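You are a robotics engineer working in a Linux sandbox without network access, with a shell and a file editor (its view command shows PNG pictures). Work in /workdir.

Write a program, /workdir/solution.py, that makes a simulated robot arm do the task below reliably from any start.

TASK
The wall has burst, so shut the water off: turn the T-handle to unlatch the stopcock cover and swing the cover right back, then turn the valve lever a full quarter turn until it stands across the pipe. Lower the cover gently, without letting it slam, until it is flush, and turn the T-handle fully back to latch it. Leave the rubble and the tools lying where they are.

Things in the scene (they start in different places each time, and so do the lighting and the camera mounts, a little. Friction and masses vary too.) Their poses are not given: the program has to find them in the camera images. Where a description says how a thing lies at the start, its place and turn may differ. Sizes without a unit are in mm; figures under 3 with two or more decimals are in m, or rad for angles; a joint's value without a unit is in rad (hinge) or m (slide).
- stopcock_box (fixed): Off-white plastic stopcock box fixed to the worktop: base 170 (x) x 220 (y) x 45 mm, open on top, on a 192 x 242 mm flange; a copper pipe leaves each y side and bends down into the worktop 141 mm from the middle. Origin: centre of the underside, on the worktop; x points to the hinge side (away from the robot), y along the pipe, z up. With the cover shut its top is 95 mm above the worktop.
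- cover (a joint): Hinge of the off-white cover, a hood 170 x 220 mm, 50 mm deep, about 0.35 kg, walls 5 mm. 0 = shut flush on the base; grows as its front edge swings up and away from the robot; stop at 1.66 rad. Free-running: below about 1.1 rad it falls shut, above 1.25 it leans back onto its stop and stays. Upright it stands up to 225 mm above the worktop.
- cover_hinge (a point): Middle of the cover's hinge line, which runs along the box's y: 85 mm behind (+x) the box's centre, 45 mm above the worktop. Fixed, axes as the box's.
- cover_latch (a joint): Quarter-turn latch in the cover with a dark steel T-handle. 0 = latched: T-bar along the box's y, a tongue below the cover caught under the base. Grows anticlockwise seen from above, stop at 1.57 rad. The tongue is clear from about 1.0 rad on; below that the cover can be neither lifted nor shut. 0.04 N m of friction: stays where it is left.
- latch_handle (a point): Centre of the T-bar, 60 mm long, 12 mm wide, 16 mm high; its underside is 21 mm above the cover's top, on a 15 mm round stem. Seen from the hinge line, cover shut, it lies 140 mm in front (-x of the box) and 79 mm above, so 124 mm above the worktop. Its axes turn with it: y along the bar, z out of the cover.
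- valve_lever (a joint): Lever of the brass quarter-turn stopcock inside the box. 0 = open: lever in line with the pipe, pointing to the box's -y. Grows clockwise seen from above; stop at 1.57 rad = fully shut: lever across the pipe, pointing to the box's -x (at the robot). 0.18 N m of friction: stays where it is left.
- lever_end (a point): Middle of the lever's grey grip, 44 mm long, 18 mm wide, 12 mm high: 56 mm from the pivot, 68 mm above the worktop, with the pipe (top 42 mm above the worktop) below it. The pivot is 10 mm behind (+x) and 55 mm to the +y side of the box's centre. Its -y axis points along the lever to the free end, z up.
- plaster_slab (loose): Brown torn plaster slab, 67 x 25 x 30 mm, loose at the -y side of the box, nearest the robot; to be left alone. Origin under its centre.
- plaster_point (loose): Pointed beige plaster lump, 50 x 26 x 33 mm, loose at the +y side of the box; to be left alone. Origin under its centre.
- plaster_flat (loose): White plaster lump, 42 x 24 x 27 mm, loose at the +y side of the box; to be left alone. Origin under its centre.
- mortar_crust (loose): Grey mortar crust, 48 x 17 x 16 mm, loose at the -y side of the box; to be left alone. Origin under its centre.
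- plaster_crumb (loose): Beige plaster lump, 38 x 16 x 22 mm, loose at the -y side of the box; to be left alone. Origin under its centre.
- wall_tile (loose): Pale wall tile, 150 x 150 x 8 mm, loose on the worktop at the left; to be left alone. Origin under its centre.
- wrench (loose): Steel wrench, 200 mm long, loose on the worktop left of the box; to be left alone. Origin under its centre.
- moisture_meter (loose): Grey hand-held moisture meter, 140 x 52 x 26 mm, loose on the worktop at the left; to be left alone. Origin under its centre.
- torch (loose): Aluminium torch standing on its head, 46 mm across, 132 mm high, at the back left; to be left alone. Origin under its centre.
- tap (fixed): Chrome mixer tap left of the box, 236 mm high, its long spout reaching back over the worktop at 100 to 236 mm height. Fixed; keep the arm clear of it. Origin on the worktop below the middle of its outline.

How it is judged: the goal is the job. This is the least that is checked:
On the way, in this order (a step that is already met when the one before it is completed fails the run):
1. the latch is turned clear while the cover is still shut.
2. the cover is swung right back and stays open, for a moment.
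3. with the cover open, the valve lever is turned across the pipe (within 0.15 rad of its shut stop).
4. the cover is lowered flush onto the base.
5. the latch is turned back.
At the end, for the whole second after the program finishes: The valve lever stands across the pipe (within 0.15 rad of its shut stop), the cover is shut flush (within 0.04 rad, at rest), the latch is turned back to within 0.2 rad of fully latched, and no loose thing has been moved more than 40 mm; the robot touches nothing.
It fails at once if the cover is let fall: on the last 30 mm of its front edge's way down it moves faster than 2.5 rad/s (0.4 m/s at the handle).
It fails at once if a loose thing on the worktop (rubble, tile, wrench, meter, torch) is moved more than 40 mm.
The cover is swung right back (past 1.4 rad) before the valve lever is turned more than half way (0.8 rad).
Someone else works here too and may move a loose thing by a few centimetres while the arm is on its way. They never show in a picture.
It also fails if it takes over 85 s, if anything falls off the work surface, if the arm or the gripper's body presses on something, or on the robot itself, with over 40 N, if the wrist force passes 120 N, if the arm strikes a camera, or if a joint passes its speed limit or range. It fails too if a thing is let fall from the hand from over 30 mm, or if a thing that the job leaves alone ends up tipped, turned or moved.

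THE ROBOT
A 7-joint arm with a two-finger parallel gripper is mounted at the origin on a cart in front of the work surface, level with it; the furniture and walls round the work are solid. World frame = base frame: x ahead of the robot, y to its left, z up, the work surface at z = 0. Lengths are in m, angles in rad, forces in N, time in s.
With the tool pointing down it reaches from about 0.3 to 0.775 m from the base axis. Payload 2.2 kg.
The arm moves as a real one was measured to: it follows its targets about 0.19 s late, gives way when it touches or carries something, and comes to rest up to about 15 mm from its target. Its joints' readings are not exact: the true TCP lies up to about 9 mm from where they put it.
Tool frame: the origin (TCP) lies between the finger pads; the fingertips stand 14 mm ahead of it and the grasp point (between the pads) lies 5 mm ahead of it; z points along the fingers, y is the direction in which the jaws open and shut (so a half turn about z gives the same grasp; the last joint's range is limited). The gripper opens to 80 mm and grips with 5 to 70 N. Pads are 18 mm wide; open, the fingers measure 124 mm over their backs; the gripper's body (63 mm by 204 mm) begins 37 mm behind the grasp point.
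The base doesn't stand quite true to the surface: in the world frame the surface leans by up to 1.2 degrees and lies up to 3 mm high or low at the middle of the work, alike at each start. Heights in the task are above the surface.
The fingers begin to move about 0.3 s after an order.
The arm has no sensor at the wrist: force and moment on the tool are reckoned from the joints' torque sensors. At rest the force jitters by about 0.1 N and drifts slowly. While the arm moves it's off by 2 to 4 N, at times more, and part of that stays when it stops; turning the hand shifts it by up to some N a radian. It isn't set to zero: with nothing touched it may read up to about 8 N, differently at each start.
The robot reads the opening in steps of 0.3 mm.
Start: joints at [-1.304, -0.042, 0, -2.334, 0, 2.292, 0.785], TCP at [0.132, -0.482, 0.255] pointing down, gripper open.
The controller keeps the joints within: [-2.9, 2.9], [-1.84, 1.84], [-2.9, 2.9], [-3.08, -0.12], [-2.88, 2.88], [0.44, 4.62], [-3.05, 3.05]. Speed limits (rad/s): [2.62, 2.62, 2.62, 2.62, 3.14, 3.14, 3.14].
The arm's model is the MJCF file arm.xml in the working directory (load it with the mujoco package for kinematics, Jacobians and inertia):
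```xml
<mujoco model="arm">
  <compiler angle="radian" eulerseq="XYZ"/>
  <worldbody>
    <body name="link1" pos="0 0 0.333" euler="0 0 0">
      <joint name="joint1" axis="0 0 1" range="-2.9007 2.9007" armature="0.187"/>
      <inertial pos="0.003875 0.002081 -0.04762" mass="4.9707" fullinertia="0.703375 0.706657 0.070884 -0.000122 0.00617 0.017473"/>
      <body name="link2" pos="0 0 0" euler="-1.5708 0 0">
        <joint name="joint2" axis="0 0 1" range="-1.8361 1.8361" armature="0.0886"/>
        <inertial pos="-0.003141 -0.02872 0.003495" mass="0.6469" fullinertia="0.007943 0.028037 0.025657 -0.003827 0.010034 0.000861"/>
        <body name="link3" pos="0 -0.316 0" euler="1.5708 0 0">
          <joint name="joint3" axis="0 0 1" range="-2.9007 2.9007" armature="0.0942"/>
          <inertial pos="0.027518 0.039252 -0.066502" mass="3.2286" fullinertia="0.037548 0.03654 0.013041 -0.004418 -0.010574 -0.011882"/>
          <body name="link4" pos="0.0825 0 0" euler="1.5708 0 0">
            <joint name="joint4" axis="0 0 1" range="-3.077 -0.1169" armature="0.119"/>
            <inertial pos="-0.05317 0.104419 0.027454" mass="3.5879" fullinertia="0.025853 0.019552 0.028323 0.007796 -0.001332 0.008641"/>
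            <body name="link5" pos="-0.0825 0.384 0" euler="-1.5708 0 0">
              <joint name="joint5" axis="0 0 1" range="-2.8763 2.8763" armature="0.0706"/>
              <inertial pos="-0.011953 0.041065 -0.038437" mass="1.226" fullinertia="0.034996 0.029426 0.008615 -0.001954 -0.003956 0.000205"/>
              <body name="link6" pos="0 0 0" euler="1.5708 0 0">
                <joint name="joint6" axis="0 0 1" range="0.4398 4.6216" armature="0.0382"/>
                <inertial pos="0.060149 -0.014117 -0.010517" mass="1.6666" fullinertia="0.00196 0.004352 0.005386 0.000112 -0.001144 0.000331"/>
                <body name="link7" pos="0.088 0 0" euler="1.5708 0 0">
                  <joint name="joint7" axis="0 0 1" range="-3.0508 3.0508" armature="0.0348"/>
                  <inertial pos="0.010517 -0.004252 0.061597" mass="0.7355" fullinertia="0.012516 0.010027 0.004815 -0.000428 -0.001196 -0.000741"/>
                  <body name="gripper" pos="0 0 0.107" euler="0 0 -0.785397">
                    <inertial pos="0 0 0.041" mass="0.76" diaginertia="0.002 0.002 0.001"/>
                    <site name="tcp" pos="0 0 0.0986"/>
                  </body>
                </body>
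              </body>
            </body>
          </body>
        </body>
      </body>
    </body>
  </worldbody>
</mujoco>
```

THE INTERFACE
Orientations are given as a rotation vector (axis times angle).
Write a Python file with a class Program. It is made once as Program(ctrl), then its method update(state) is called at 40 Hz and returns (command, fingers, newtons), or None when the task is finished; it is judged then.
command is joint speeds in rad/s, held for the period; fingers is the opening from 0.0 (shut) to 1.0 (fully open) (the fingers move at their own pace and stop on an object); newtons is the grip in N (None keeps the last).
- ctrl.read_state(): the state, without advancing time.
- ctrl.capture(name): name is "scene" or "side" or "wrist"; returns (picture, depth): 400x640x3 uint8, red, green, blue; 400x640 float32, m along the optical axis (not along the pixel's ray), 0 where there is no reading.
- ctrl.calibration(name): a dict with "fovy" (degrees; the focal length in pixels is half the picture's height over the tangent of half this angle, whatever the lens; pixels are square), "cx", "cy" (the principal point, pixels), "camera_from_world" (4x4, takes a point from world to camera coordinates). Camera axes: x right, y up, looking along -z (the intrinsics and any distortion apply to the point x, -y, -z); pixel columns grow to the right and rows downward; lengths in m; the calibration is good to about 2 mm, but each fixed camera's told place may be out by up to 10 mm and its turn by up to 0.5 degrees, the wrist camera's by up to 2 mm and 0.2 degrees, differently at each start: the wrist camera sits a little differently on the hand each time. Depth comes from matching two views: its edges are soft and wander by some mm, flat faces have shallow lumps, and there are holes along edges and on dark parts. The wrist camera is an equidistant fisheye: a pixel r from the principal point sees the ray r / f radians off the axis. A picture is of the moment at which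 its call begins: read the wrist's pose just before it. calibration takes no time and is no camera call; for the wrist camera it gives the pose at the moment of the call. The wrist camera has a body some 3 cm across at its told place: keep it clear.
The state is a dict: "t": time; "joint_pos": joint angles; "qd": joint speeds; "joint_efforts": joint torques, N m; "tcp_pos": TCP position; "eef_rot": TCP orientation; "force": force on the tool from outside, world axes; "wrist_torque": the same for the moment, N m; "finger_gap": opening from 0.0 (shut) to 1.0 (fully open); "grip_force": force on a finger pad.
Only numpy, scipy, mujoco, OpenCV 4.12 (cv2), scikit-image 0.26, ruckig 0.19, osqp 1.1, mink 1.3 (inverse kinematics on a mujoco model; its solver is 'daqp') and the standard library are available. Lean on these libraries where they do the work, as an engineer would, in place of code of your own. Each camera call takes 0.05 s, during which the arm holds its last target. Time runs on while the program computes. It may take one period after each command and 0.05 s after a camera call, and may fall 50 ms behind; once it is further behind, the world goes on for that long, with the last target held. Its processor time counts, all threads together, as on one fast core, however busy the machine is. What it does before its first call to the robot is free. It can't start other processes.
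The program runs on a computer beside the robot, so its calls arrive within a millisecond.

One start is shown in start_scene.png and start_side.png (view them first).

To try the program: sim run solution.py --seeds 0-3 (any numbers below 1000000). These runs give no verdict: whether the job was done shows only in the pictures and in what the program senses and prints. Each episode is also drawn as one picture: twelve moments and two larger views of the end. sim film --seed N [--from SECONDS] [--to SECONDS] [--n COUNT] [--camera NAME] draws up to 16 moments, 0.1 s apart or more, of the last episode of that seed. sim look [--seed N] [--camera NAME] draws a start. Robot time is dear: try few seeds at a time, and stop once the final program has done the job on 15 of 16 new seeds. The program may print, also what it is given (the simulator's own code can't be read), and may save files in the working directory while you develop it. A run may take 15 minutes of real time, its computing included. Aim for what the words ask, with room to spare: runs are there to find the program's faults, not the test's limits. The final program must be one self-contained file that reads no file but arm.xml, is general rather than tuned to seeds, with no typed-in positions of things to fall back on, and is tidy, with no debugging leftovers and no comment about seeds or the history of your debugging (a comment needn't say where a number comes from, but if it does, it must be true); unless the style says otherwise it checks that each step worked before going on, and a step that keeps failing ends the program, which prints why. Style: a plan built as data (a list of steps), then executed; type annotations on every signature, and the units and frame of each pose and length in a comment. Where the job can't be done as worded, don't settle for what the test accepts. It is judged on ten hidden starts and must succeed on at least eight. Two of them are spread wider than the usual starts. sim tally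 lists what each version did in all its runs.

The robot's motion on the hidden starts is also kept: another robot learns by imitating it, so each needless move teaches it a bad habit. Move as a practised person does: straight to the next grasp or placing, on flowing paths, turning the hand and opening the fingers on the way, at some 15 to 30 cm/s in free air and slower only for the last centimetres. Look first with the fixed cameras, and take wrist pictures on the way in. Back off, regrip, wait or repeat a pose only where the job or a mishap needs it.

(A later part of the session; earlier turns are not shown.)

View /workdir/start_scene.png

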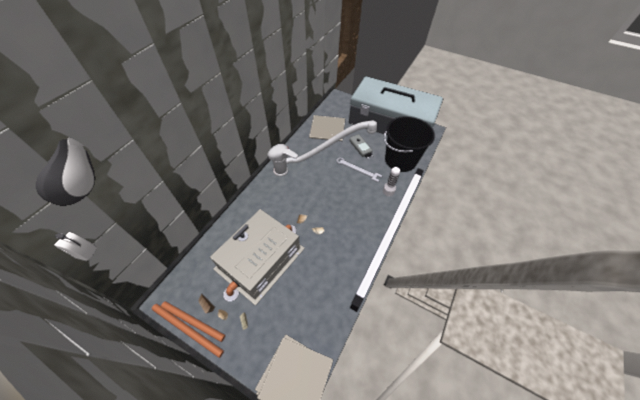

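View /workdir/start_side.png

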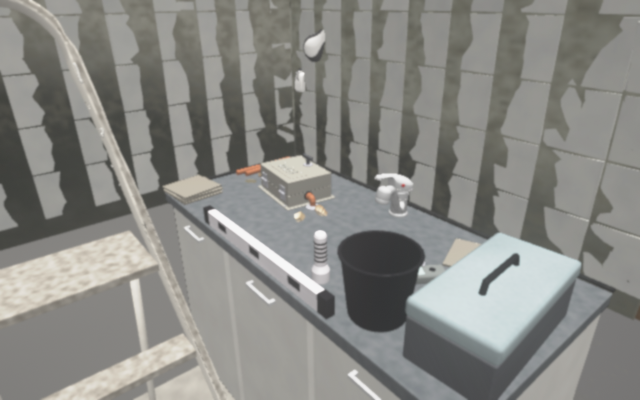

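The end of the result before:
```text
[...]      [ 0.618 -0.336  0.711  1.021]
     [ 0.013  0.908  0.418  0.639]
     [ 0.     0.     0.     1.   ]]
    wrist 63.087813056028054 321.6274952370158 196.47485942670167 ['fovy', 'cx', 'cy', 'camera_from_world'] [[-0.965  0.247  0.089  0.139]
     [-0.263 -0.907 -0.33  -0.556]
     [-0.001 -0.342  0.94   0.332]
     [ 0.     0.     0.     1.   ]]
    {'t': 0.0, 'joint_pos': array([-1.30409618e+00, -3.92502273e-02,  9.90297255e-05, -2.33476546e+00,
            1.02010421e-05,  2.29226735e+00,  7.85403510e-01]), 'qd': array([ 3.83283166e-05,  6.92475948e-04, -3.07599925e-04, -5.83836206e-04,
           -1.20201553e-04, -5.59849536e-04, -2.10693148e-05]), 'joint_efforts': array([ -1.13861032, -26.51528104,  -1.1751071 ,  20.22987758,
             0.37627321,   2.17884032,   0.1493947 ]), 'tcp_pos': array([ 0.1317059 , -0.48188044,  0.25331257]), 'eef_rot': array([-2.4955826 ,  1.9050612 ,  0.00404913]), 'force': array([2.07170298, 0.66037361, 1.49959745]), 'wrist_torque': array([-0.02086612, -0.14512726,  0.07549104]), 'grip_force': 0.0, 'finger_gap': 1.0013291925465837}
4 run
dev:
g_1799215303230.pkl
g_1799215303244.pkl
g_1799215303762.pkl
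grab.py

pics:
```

```bash
cd /workdir; cat > dev/view.py <<'E'
import numpy as np, pickle, glob, cv2
def cloud(cal,dep,fish=False):
    f=200/np.tan(np.radians(cal['fovy'])/2)
    v,u=np.mgrid[:400,:640]
    x=(u-cal['cx'])/f;y=(v-cal['cy'])/f
    if fish:
        r=np.hypot(x,y)+1e-9;k=np.tan(r)/r;x=x*k;y=y*k
    P=np.stack([x*dep,-y*dep,-dep],-1)
    T=np.linalg.inv(cal['camera_from_world'])
    return P@T[:3,:3].T+T[:3,3]
if __name__=='__main__':
  rows=[]
  for fn in sorted(glob.glob('dev/g_*.pkl')):
    d=pickle.load(open(fn,'rb'))
    im=np.zeros((600,900,3),np.uint8);h=np.zeros((600,900),np.uint8)
    for n in ('side','scene','wrist'):
        cal,rgb,dep=d[n];P=cloud(cal,dep,n=='wrist');m=dep>0
        p=P[m];c=rgb[m];o=np.argsort(p[:,2]);p=p[o];c=c[o]
        i=((1.0-p[:,0])*500).astype(int);j=((0.9-p[:,1])*500).astype(int)
        k=(i>=0)&(i<600)&(j>=0)&(j<900)
        im[i[k],j[k]]=c[k];h[i[k],j[k]]=np.clip((p[k,2]+.03)*1000,0,255)
    rows.append(np.hstack([im[...,::-1],cv2.applyColorMap(h,cv2.COLORMAP_TURBO)]))
  cv2.imwrite('dev/top.png',np.vstack(rows))
  cv2.imwrite('dev/raw.png',np.vstack([np.hstack([d[n][1][...,::-1],cv2.applyColorMap(np.clip(d[n][2]*120,0,255).astype(np.uint8),cv2.COLORMAP_TURBO)]) for n in ('scene','side','wrist')]))
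E
python dev/view.py; sim look --seed 5; python -c "import matplotlib"
```

View /workdir/dev/top.png

View /workdir/dev/raw.png

```text
picture: /workdir/pics/look_1.png
Traceback (most recent call last):
  File "<string>", line 1, in <module>
    import matplotlib
ModuleNotFoundError: No module named 'matplotlib'
```

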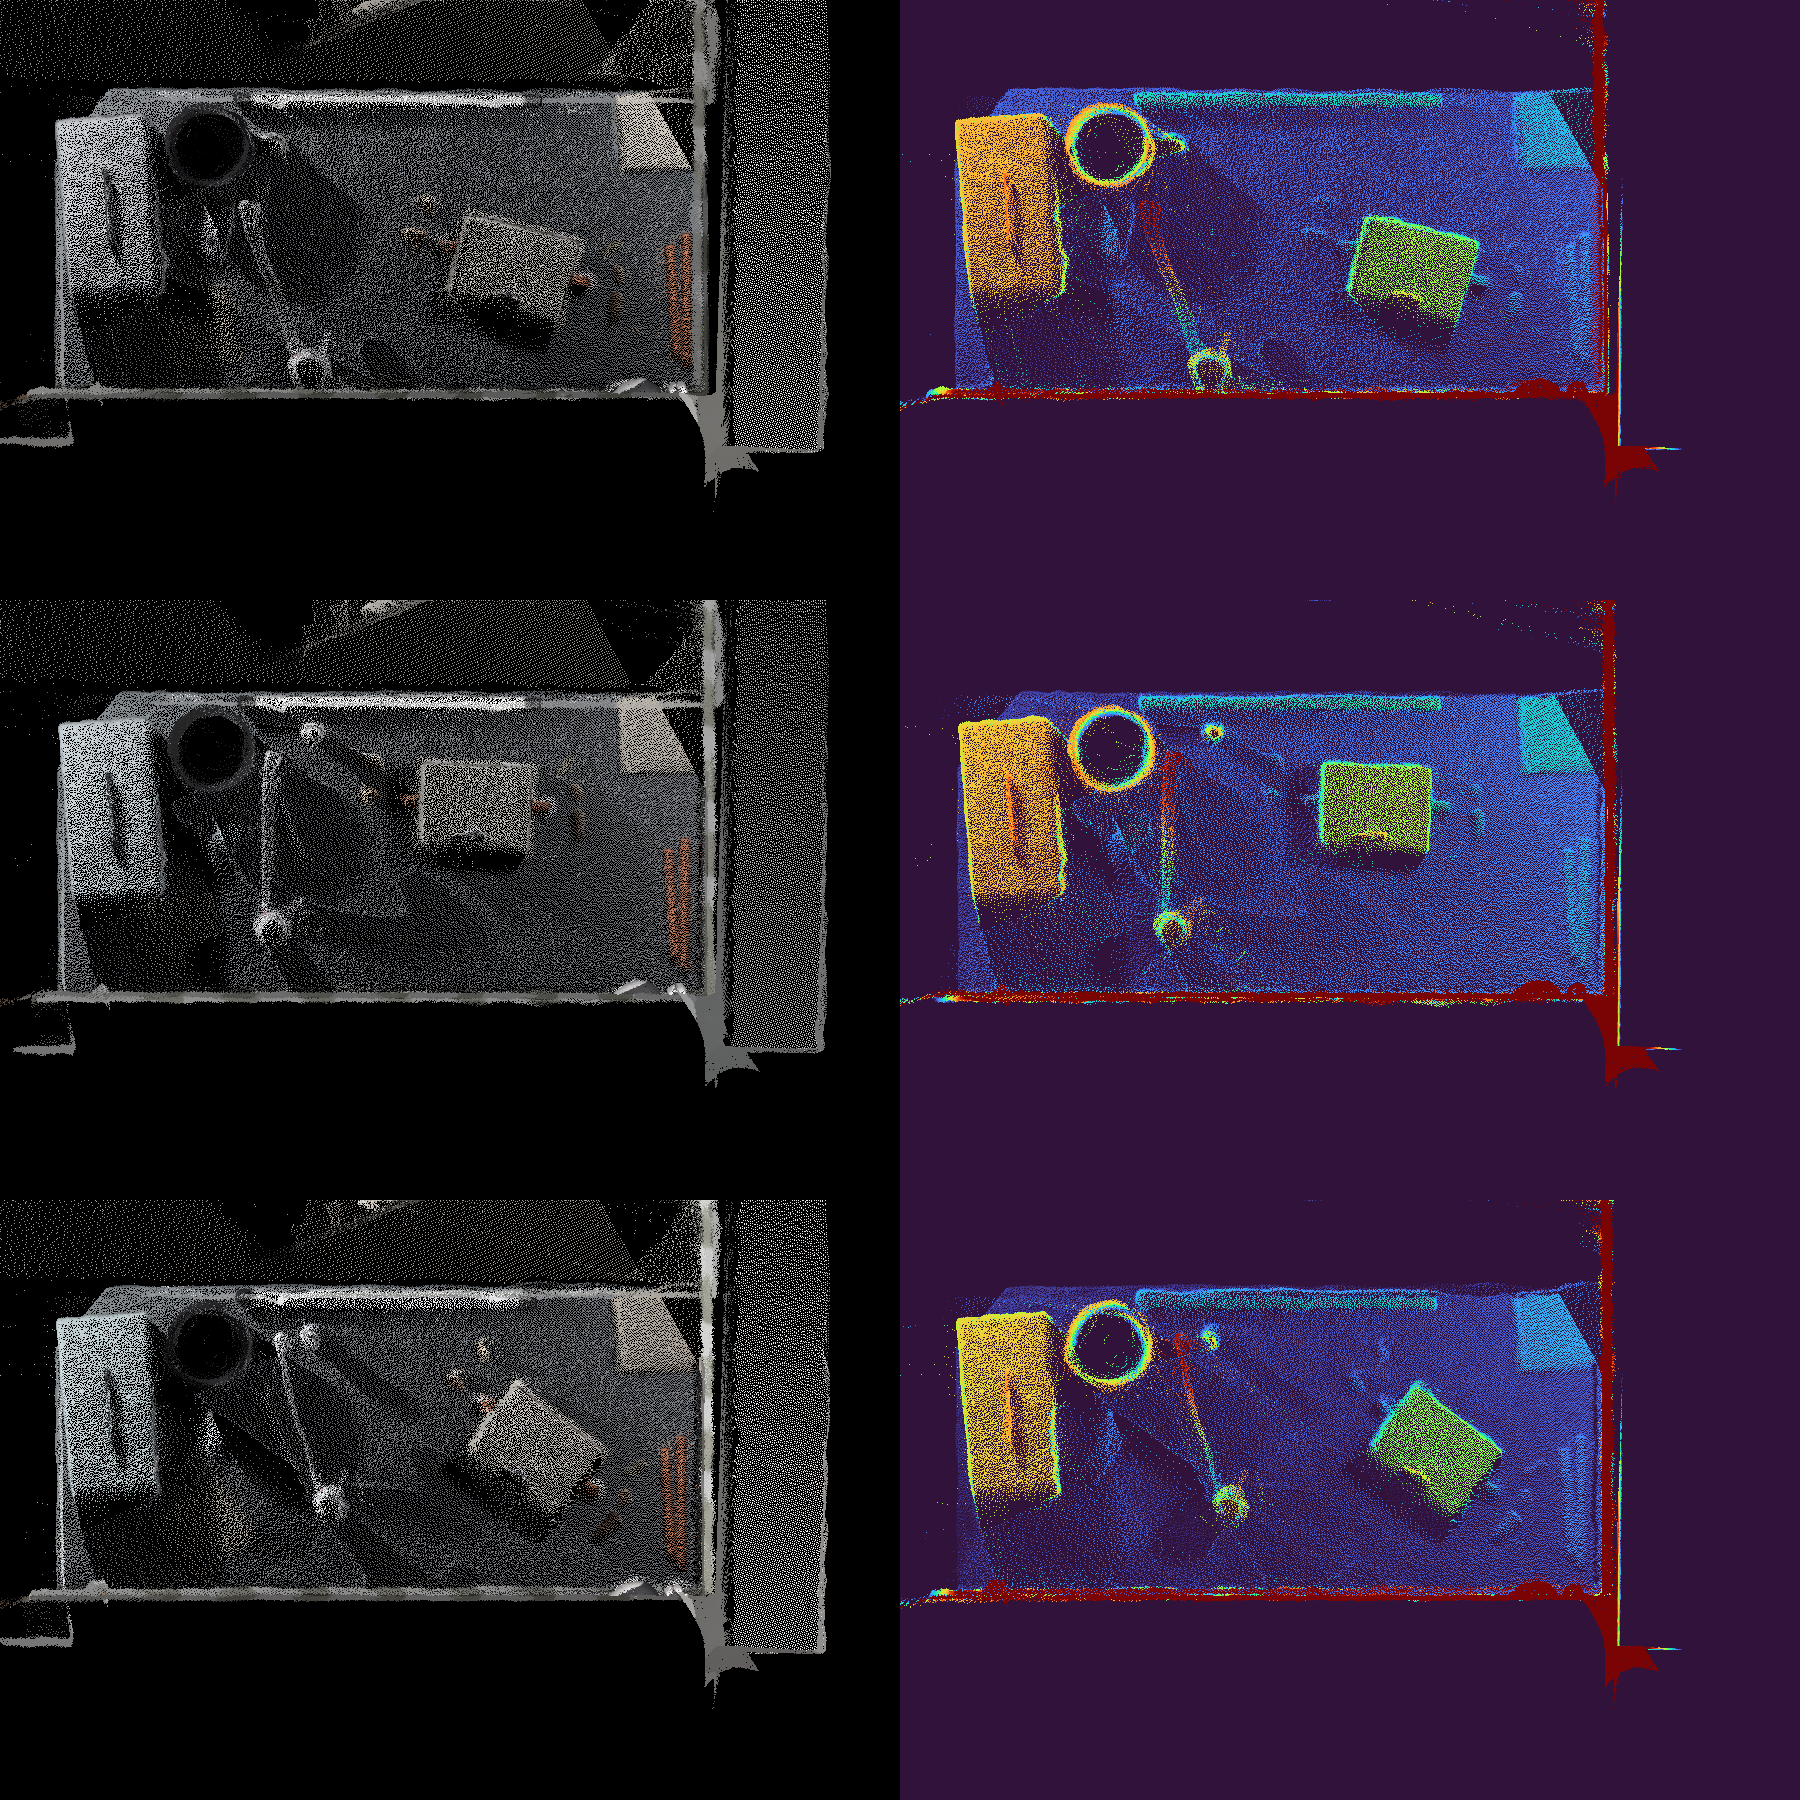

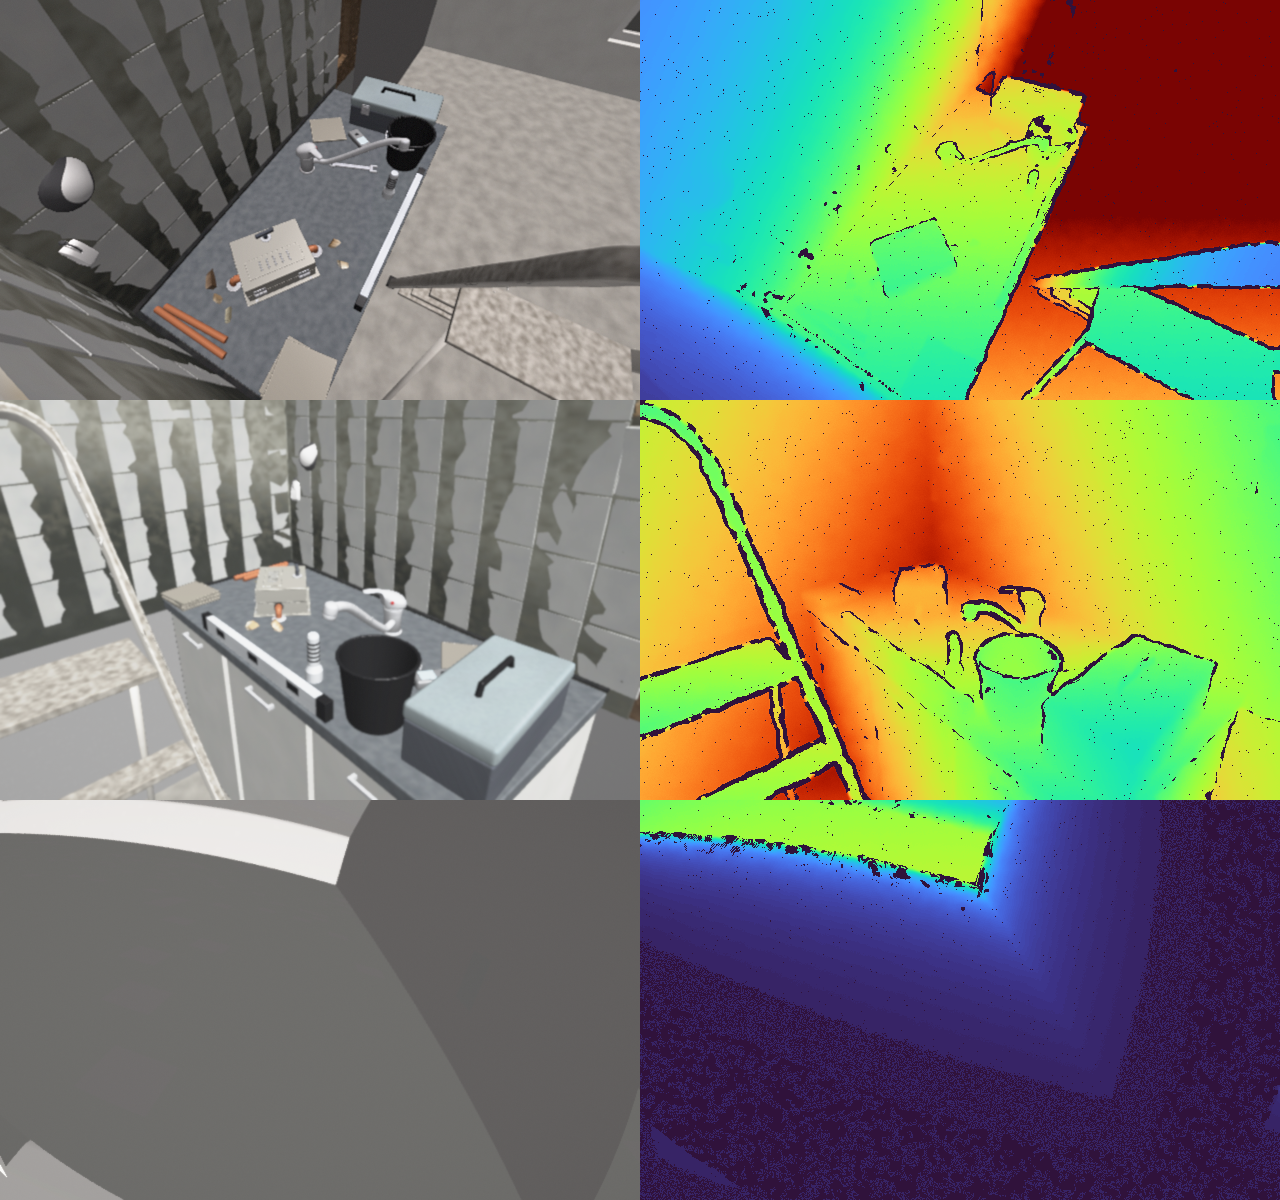

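View /workdir/pics/look_1.png

```bash
cd /workdir; sim look --seed 5 --camera xyz; sim film --seed 0 --n 2; ls pics; python - <<'E'
import sys; sys.path.insert(0,'dev')
from view import *
from scipy.spatial.transform import Rotation as R
for fn in sorted(glob.glob('dev/g_*.pkl')):
    d=pickle.load(open(fn,'rb'))
    st=d['state'];T=np.eye(4);T[:3,:3]=R.from_rotvec(st['eef_rot']).as_matrix();T[:3,3]=st['tcp_pos']
    print(T.round(3));print((np.linalg.inv(T)@np.linalg.inv(d['wrist'][0]['camera_from_world'])).round(4))
E
```

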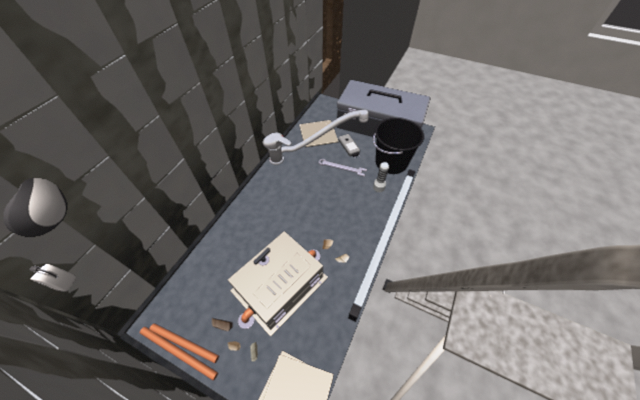

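```text
picture: /workdir/pics/part_0_0.png
look_1.png
part_0_0.png
[[ 0.264 -0.965 -0.001  0.132]
 [-0.965 -0.264  0.003 -0.482]
 [-0.003 -0.    -1.     0.253]
 [ 0.     0.     0.     1.   ]]
[[-9.000e-04  9.409e-01  3.387e-01  7.340e-02]
 [ 1.000e+00  6.000e-04  1.000e-03  1.220e-02]
 [ 7.000e-04  3.387e-01 -9.409e-01 -7.860e-02]
 [ 0.000e+00  0.000e+00  0.000e+00  1.000e+00]]
[[ 0.264 -0.965 -0.001  0.132]
 [-0.965 -0.264  0.003 -0.482]
 [-0.003  0.    -1.     0.253]
 [ 0.     0.     0.     1.   ]]
[[-9.000e-04  9.409e-01  3.387e-01  7.340e-02]
 [ 1.000e+00  6.000e-04  1.000e-03  1.220e-02]
 [ 7.000e-04  3.387e-01 -9.409e-01 -7.850e-02]
 [ 0.000e+00  0.000e+00  0.000e+00  1.000e+00]]
[[ 0.264 -0.965 -0.001  0.132]
 [-0.965 -0.264  0.003 -0.482]
 [-0.003  0.    -1.     0.253]
 [ 0.     0.     0.     1.   ]]
[[-9.000e-04  9.409e-01  3.387e-01  7.340e-02]
 [ 1.000e+00  6.000e-04  1.000e-03  1.220e-02]
 [ 7.000e-04  3.387e-01 -9.409e-01 -7.860e-02]
 [ 0.000e+00  0.000e+00  0.000e+00  1.000e+00]]
refused: cameras: scene, side, wrist
```

View /workdir/pics/part_0_0.png

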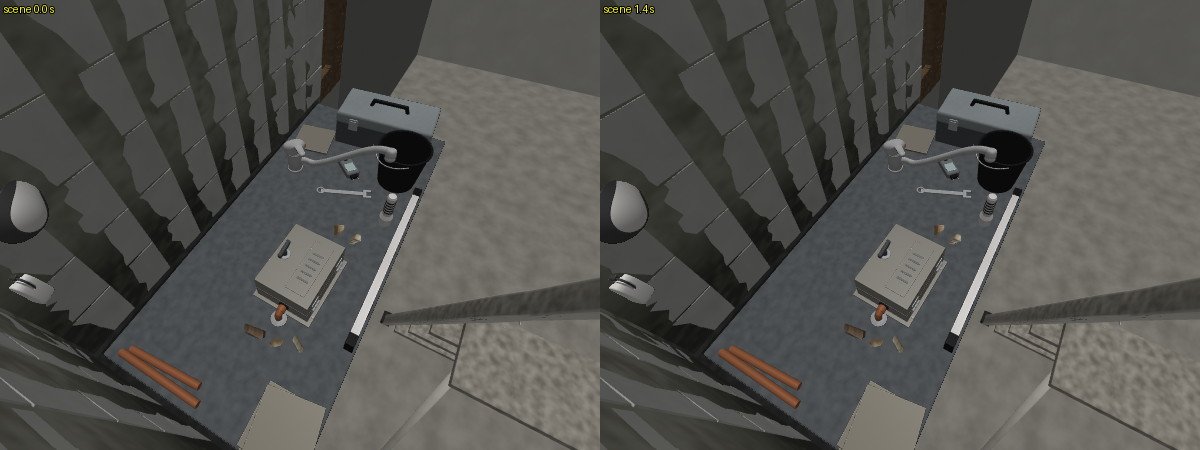

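```bash
cd /workdir; cat > dev/probe.py <<'E'
import numpy as np, pickle, time, os, mujoco, mink, cv2
from scipy.spatial.transform import Rotation as R
def cloud(cal,dep):
    f=200/np.tan(np.radians(cal['fovy'])/2)
    v,u=np.mgrid[:400,:640]
    x=(u-cal['cx'])/f;y=(v-cal['cy'])/f
    P=np.stack([x*dep,-y*dep,-dep],-1)
    T=np.linalg.inv(cal['camera_from_world'])
    return P@T[:3,:3].T+T[:3,3]
class Program:
    def __init__(s, ctrl):
        s.c=ctrl;s.m=mujoco.MjModel.from_xml_path('arm.xml');s.cf=mink.Configuration(s.m)
        s.ft=mink.FrameTask('tcp','site',1,0.3);s.pt=mink.PostureTask(s.m,[0,0,0.02,0,0,0,0]);s.pt.set_target(np.zeros(7))
        s.g=s.run();s.log=[];s.pics=[]
    def ik(s,p,r):
        s.ft.set_target(mink.SE3.from_rotation_and_translation(mink.SO3.from_matrix(r.as_matrix()),p))
        for _ in range(2): s.cf.integrate_inplace(mink.solve_ik(s.cf,[s.ft,s.pt],1,'daqp',1e-6),1)
        return s.cf.q.copy()
    def pic(s,n):
        st=s.c.read_state();cal=s.c.calibration(n);r=(n,st,cal)+tuple(s.c.capture(n));s.pics.append(r);return r
    def move(s,p,yaw,T,snap=()):
        p0,y0=s.p,s.yaw;n=int(T*40)
        for k in range(1,n+1):
            u=k/n;u=u**3*(10-15*u+6*u*u)
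            s.p=p0+u*(p-p0);s.yaw=y0+u*(yaw-y0)
            q=s.ik(s.p,R.from_euler('xz',[np.pi,s.yaw]))
            v=(q-s.q)*40;s.q=q
            if k in snap: s.pic('wrist')
            yield v
    def run(s):
        _,_,cal,rgb,dep=s.pic('scene');P=cloud(cal,dep)
        m=(dep>0)&(abs(P[...,2]-.095)<.025)&(P[...,0]>.25)&(P[...,1]>-.45)&(P[...,0]<.85)
        n,l,stt,_=cv2.connectedComponentsWithStats(m.astype(np.uint8));p=P[l==1+np.argmax(stt[1:,4])]
        c,wh,a=cv2.minAreaRect(p[:,:2].astype(np.float32));a=np.radians(a+(90 if wh[0]>wh[1] else 0));a=(a+np.pi/2)%np.pi-np.pi/2
        print(c,wh,a)
        s.q=s.st['joint_pos'].copy();s.cf.update(s.q);s.p=s.st['tcp_pos'].copy();s.yaw=-1.304
        h=np.r_[c,0]+R.from_euler('z',a).apply([-.055,.02,0])
        yield from s.move(h+[0,0,.27],a+np.pi/2,4,(100,120))
        yield from s.move(s.p,s.yaw,1);s.pic('wrist')
        yield from s.move(h+[0,0,.21],s.yaw,1)
        yield from s.move(s.p,s.yaw,.7);s.pic('wrist')
        yield from s.move(h+[0,0,.18],s.yaw,1)
        yield from s.move(s.p,s.yaw,.7);s.pic('wrist')
        yield from s.move(h+[0,0,.24],s.yaw+np.pi/2,1.5)
        yield from s.move(s.p,s.yaw,1);s.pic('wrist');s.pic('scene');s.pic('side')
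    def update(s, st):
        s.st=st
        if not s.log: s.f0=st['force']
        v=next(s.g,None)
        s.log.append(dict(st,qref=s.q.copy()))
        if np.linalg.norm(st['force']-s.f0)>15: print('contact',st['t']);v=None
        if v is None:
            pickle.dump((s.log,s.pics),open('/workdir/dev/p_%s.pkl'%os.urandom(2).hex(),'wb'));return None
        return v,0.5,20
E
sim run dev/probe.py --seeds 0-1; ls dev
```

```text
seed 0: ran (12.65 s)
  peaks (forces smoothed over 0.04 s; joint_speed as a share of its limit): {'wrist_N': 1.12, 'joint_speed': 0.6}
  printed:
    (0.5818284153938293, -0.040079474449157715) (0.24342451989650726, 0.18380647897720337) -0.030925825000490903
seed 1: ran (12.65 s)
  peaks (forces smoothed over 0.04 s; joint_speed as a share of its limit): {'wrist_N': 1.1, 'joint_speed': 0.6}
  printed:
    (0.5028598308563232, -0.043894633650779724) (0.22759473323822021, 0.18215452134609222) -0.18689491950541726
seed 0 drawn, picture: /workdir/pics/film_6_0.png
seed 1 drawn, picture: /workdir/pics/film_6_1.png
2 run
g_1799215303230.pkl
g_1799215303244.pkl
g_1799215303762.pkl
grab.py
p_6866.pkl
p_8500.pkl
probe.py
raw.png
top.png
view.py
```

```bash
cd /workdir; cat > dev/an.py <<'E'
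import sys; sys.path.insert(0,'dev')
from view import *
import mujoco
np.set_printoptions(precision=1,suppress=True,linewidth=200)
m=mujoco.MjModel.from_xml_path('arm.xml');d=mujoco.MjData(m)
def fk(q): d.qpos[:]=q;mujoco.mj_kinematics(m,d);return d.site_xpos[0].copy()
for fn in sorted(glob.glob('dev/p_*.pkl')):
    log,pics=pickle.load(open(fn,'rb'))
    t=np.array([l['t'] for l in log]);qr=np.array([l['qref'] for l in log])
    for l in log[::14]:
        q=np.array([np.interp(l['t']-.19,t+.025,qr[:,j]) for j in range(7)])
        print('%.2f'%l['t'],(q-l['joint_pos'])*1e3,(fk(q)-l['tcp_pos'])*1e3,l['force'],'%.2f'%l['finger_gap'])
    print(np.unique(np.diff(t).round(3))*1000)
w=[p for p in pics if p[0]=='wrist']
ims=[]
for n,st,cal,rgb,dep in w:
    P=cloud(cal,dep,True);h=np.clip((P[...,2]+.02)*1500,0,255).astype(np.uint8);h[dep==0]=0
    ims.append(np.hstack([rgb[...,::-1],cv2.applyColorMap(h,cv2.COLORMAP_TURBO)]))
cv2.imwrite('dev/raw.png',np.vstack([ims[i] for i in (0,2,3,4,5)]))
E
python dev/an.py
```

View /workdir/dev/raw.png

View /workdir/pics/film_6_0.png

```text
0.00 [ 0.1 -1.4 -0.1 -2.5 -0.   4.4 -0. ] [0. 0. 0.] [ 0.2 -4.6 -1.6] 1.00
0.40 [ 0.6 -2.1 -0.1 -3.2 -0.   4.5 -1.1] [0.2 0.3 0. ] [ 0.2 -4.6 -1.6] 0.97
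0.75 [  1.2 -18.8  -0.1 -15.2  -0.    7.  -10.5] [-0.3  3.2  3.4] [-1.4 -4.3 -2.4] 0.56
1.10 [ -0.2 -35.7  -0.3 -29.1  -0.   13.2 -13.1] [-2.2  5.7  5.8] [ 0.7 -5.3 -2.5] 0.50
1.45 [ -1.5 -39.5  -1.8 -33.3  -0.   16.9 -17.5] [-4.2  5.6  5. ] [ 0.9 -3.9 -2. ] 0.50
1.80 [ -2.2 -41.9  -4.2 -31.8  -0.   10.1 -22.4] [-6.2  4.9  4.7] [ 0.6 -2.4 -2.5] 0.50
2.15 [ -2.1 -38.2  -5.8 -23.6  -0.   -5.3 -26.2] [-7.5  3.3  4.3] [ 1.1 -0.4 -2.3] 0.50
2.50 [ -1.1 -27.3  -6.2 -11.6  -0.  -15.8 -27.6] [-6.3  0.8  4.1] [-0.1  0.3 -2.3] 0.50
2.90 [  2.2  12.4  -6.3  19.2  -0.  -17.  -21.5] [ 2.6 -2.2  1.9] [-2.   1.6 -2.2] 0.50
3.30 [  8.4  21.4  -6.3  27.4  -0.  -17.8 -36.1] [5.8 0.3 1.3] [-2.7  0.9 -1.6] 0.50
3.65 [  5.6  14.2  -6.3  22.7  -0.  -20.6 -21.9] [ 3.7 -0.4  1.8] [-3.2  1.5 -1.5] 0.50
4.00 [  6.1   8.7  -6.3  19.9  -0.  -23.2 -19.3] [ 2.5 -0.   2.7] [-3.3  1.8 -1.9] 0.50
4.35 [  7.4   6.1  -6.3  17.9  -0.  -23.7 -14.6] [1.8 0.6 2.9] [-3.8  2.1 -2.4] 0.50
4.70 [  7.4   6.1  -6.3  17.9  -0.  -23.6 -13.7] [1.8 0.6 2.9] [-3.9  1.8 -2.6] 0.50
5.05 [  7.4   6.1  -6.3  17.9  -0.  -23.6 -13.7] [1.8 0.6 2.9] [-3.9  1.8 -2.5] 0.50
5.45 [  7.4   6.   -6.3  17.7  -0.  -23.3 -13.7] [1.8 0.6 2.9] [-4.   1.4 -2. ] 0.50
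5.80 [  7.4   7.5  -6.3  -1.2  -0.   13.6 -13.7] [ 1.7  0.6 -2.7] [-2.   1.3 -0.2] 0.50
6.15 [  7.4  -0.8  -6.3  -6.1  -0.   18.2 -13.7] [ 1.2  0.6 -0.5] [-3.   2.6 -1.1] 0.50
6.50 [  7.4  -6.5  -6.3  -8.8  -0.   17.5 -13.7] [0.5 0.6 1. ] [-3.2  2.6 -1. ] 0.50
6.85 [  7.4  -6.5  -6.3  -8.8  -0.   17.3 -13.7] [0.5 0.6 1. ] [-3.   2.9 -1. ] 0.50
7.25 [  7.4  -5.8  -6.3  -9.   -0.   17.6 -13.7] [0.3 0.6 0.6] [-3.4  2.7 -0.9] 0.50
7.60 [  7.4   3.2  -6.3  -7.1  -0.   20.3 -13.7] [ 0.5  0.6 -2.5] [-1.9  2.7 -0.7] 0.50
7.95 [  7.4  -1.   -6.3  -8.   -0.   20.4 -13.7] [ 0.6  0.5 -0.8] [-1.3  1.  -0. ] 0.50
8.30 [  7.4  -3.4  -6.3  -8.8  -0.   19.4 -13.7] [ 0.4  0.5 -0.1] [-1.7  2.   0.7] 0.50
8.65 [  7.4  -3.4  -6.3  -8.8  -0.   19.3 -13.7] [ 0.4  0.5 -0.1] [-1.8  2.   0.6] 0.50
9.05 [ 7.4 -4.9 -6.3 -8.5 -0.  17.6 -3. ] [0.4 0.5 0.5] [-1.5  2.3 -0.1] 0.50
9.40 [  7.4 -24.5  -6.3  -3.7  -0.  -18.   -2.4] [-1.9  0.6  8.1] [-4.2  2.4 -3.3] 0.50
9.75 [  7.4 -25.7  -6.3  -1.3  -0.  -29.7 -27. ] [-3.6  0.7  8.5] [-5.7  0.8 -1.6] 0.50
10.10 [  7.4 -19.1  -6.3   2.8  -0.  -29.1 -40. ] [-2.8  0.7  7.3] [-4.9 -1.6 -2.3] 0.50
10.45 [  7.4 -17.9  -6.3   4.8  -0.  -29.6 -18.8] [-2.3  0.7  7.5] [-4.2 -1.7 -2.1] 0.50
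10.80 [  7.4 -17.9  -6.3   4.8  -0.  -29.5 -13.9] [-2.3  0.7  7.5] [-3.9 -1.7 -2.3] 0.50
11.15 [  7.4 -17.9  -6.3   4.8  -0.  -29.5 -13.7] [-2.3  0.7  7.5] [-3.8 -1.5 -2.5] 0.50
[25. 75.]
0.00 [ 0.1 -1.4 -0.1 -2.5 -0.   4.4 -0. ] [0. 0. 0.] [ 2.7  3.7 -6.2] 1.00
0.40 [ 0.7 -2.  -0.1 -3.2 -0.   4.5 -1.1] [0.2 0.3 0. ] [ 2.7  3.4 -6. ] 0.97
0.75 [  1.1 -17.8  -0.1 -14.5  -0.    6.8 -10.5] [-0.3  3.   3.2] [ 1.4  3.9 -6.7] 0.56
1.10 [ -0.4 -34.9  -0.4 -28.3  -0.   12.3 -13.3] [-2.4  5.5  5.8] [ 0.3  3.  -7.1] 0.50
1.45 [ -1.9 -37.6  -2.3 -31.8  -0.   15.9 -18. ] [-4.5  5.1  4.9] [-1.   2.4 -7.1] 0.50
1.80 [ -2.6 -37.4  -4.6 -29.7  -0.   11.6 -23.2] [-6.4  3.6  4.4] [-2.6  0.9 -6.9] 0.50
2.15 [ -2.5 -30.5  -6.  -21.7  -0.    2.6 -26.9] [-6.6  1.3  3.6] [-4.6  1.1 -6.6] 0.50
2.50 [ -1.6   1.1  -6.4   8.2  -0.   -4.2 -28.5] [ 0.6 -3.9  2.7] [-4.4 -1.7 -7.9] 0.50
2.90 [  2.4  22.   -6.5  24.9  -0.  -13.  -21.8] [ 5.  -3.2 -0.3] [-3.9 -4.3 -7. ] 0.50
3.30 [  7.2  21.4  -6.5  34.   -0.  -30.7 -39. ] [ 5.5 -0.3  1.6] [-4.  -5.  -8.3] 0.50
3.65 [  5.3  15.1  -6.5  28.7  -0.  -32.8 -22.7] [ 3.3 -0.8  2. ] [-2.6 -5.3 -7.4] 0.50
4.00 [  5.7   9.5  -6.5  24.1  -0.  -31.6 -20. ] [ 2.  -0.5  2.8] [-3.  -5.1 -6.4] 0.50
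4.35 [  7.1   6.7  -6.5  20.8  -0.  -30.2 -15. ] [1.3 0.3 2.9] [-1.8 -5.9 -7.7] 0.50
4.70 [  7.1   6.7  -6.5  20.7  -0.  -30.  -14.1] [1.3 0.3 2.9] [-2.  -5.8 -7.5] 0.50
5.05 [  7.1   6.7  -6.5  20.7  -0.  -30.  -14. ] [1.3 0.3 2.9] [-2.  -5.9 -7.5] 0.50
5.45 [  7.1   6.6  -6.5  20.5  -0.  -29.7 -14. ] [1.3 0.3 2.9] [-1.9 -6.2 -7.2] 0.50
5.80 [  7.1   6.4  -6.5   0.9  -0.   10.7 -14. ] [ 2.   0.2 -2.1] [-2.  -4.8 -5.8] 0.50
6.15 [  7.1  -3.1  -6.5  -7.5  -0.   17.9 -14. ] [0.9 0.2 0.1] [-0.7 -4.9 -6. ] 0.50
6.50 [  7.1  -7.4  -6.5  -9.9  -0.   17.5 -14. ] [0.3 0.2 1.3] [-1.2 -5.1 -5.8] 0.50
6.85 [  7.1  -7.4  -6.5  -9.9  -0.   17.3 -14. ] [0.2 0.2 1.3] [-1.3 -5.  -5.8] 0.50
7.25 [  7.1  -6.8  -6.5 -10.1  -0.   17.6 -14. ] [0.1 0.2 0.9] [-1.3 -4.9 -6.3] 0.50
7.60 [  7.1   1.5  -6.5  -8.   -0.   20.3 -14. ] [ 0.5  0.2 -2.3] [-0.  -5.1 -6. ] 0.50
7.95 [  7.1  -2.6  -6.5  -8.9  -0.   20.  -14. ] [ 0.5  0.2 -0.4] [-1.4 -5.6 -6.1] 0.50
8.30 [  7.1  -4.2  -6.5  -9.6  -0.   19.3 -14. ] [0.3 0.2 0.1] [-1.  -5.2 -5.4] 0.50
8.65 [  7.1  -4.1  -6.5  -9.6  -0.   19.2 -14. ] [0.3 0.2 0.1] [-1.  -5.4 -5.3] 0.50
9.05 [ 7.1 -5.4 -6.5 -9.3 -0.  17.7 -3.3] [0.3 0.2 0.7] [-2.3 -6.4 -6.2] 0.50
9.40 [  7.1 -21.3  -6.5  -5.1  -0.  -12.7  -2.7] [-1.8  0.3  8.1] [-1.  -6.9 -8.4] 0.50
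9.75 [  7.1 -21.4  -6.5  -1.1  -0.  -28.4 -27.3] [-3.7  0.4  8.4] [ 3.2 -6.6 -8.3] 0.50
10.10 [  7.1 -16.   -6.5   2.8  -0.  -27.8 -40.3] [-3.   0.4  7.2] [ 6.1 -3.2 -6. ] 0.50
10.45 [  7.1 -15.5  -6.5   4.4  -0.  -28.3 -19.2] [-2.5  0.4  7.6] [ 5.9 -3.3 -8. ] 0.50
10.80 [  7.1 -15.5  -6.5   4.4  -0.  -28.2 -14.3] [-2.5  0.4  7.6] [ 5.9 -3.2 -7.6] 0.50
11.15 [  7.1 -15.5  -6.5   4.4  -0.  -28.2 -14.1] [-2.5  0.4  7.6] [ 5.8 -3.2 -7.7] 0.50
[25. 75.]
```

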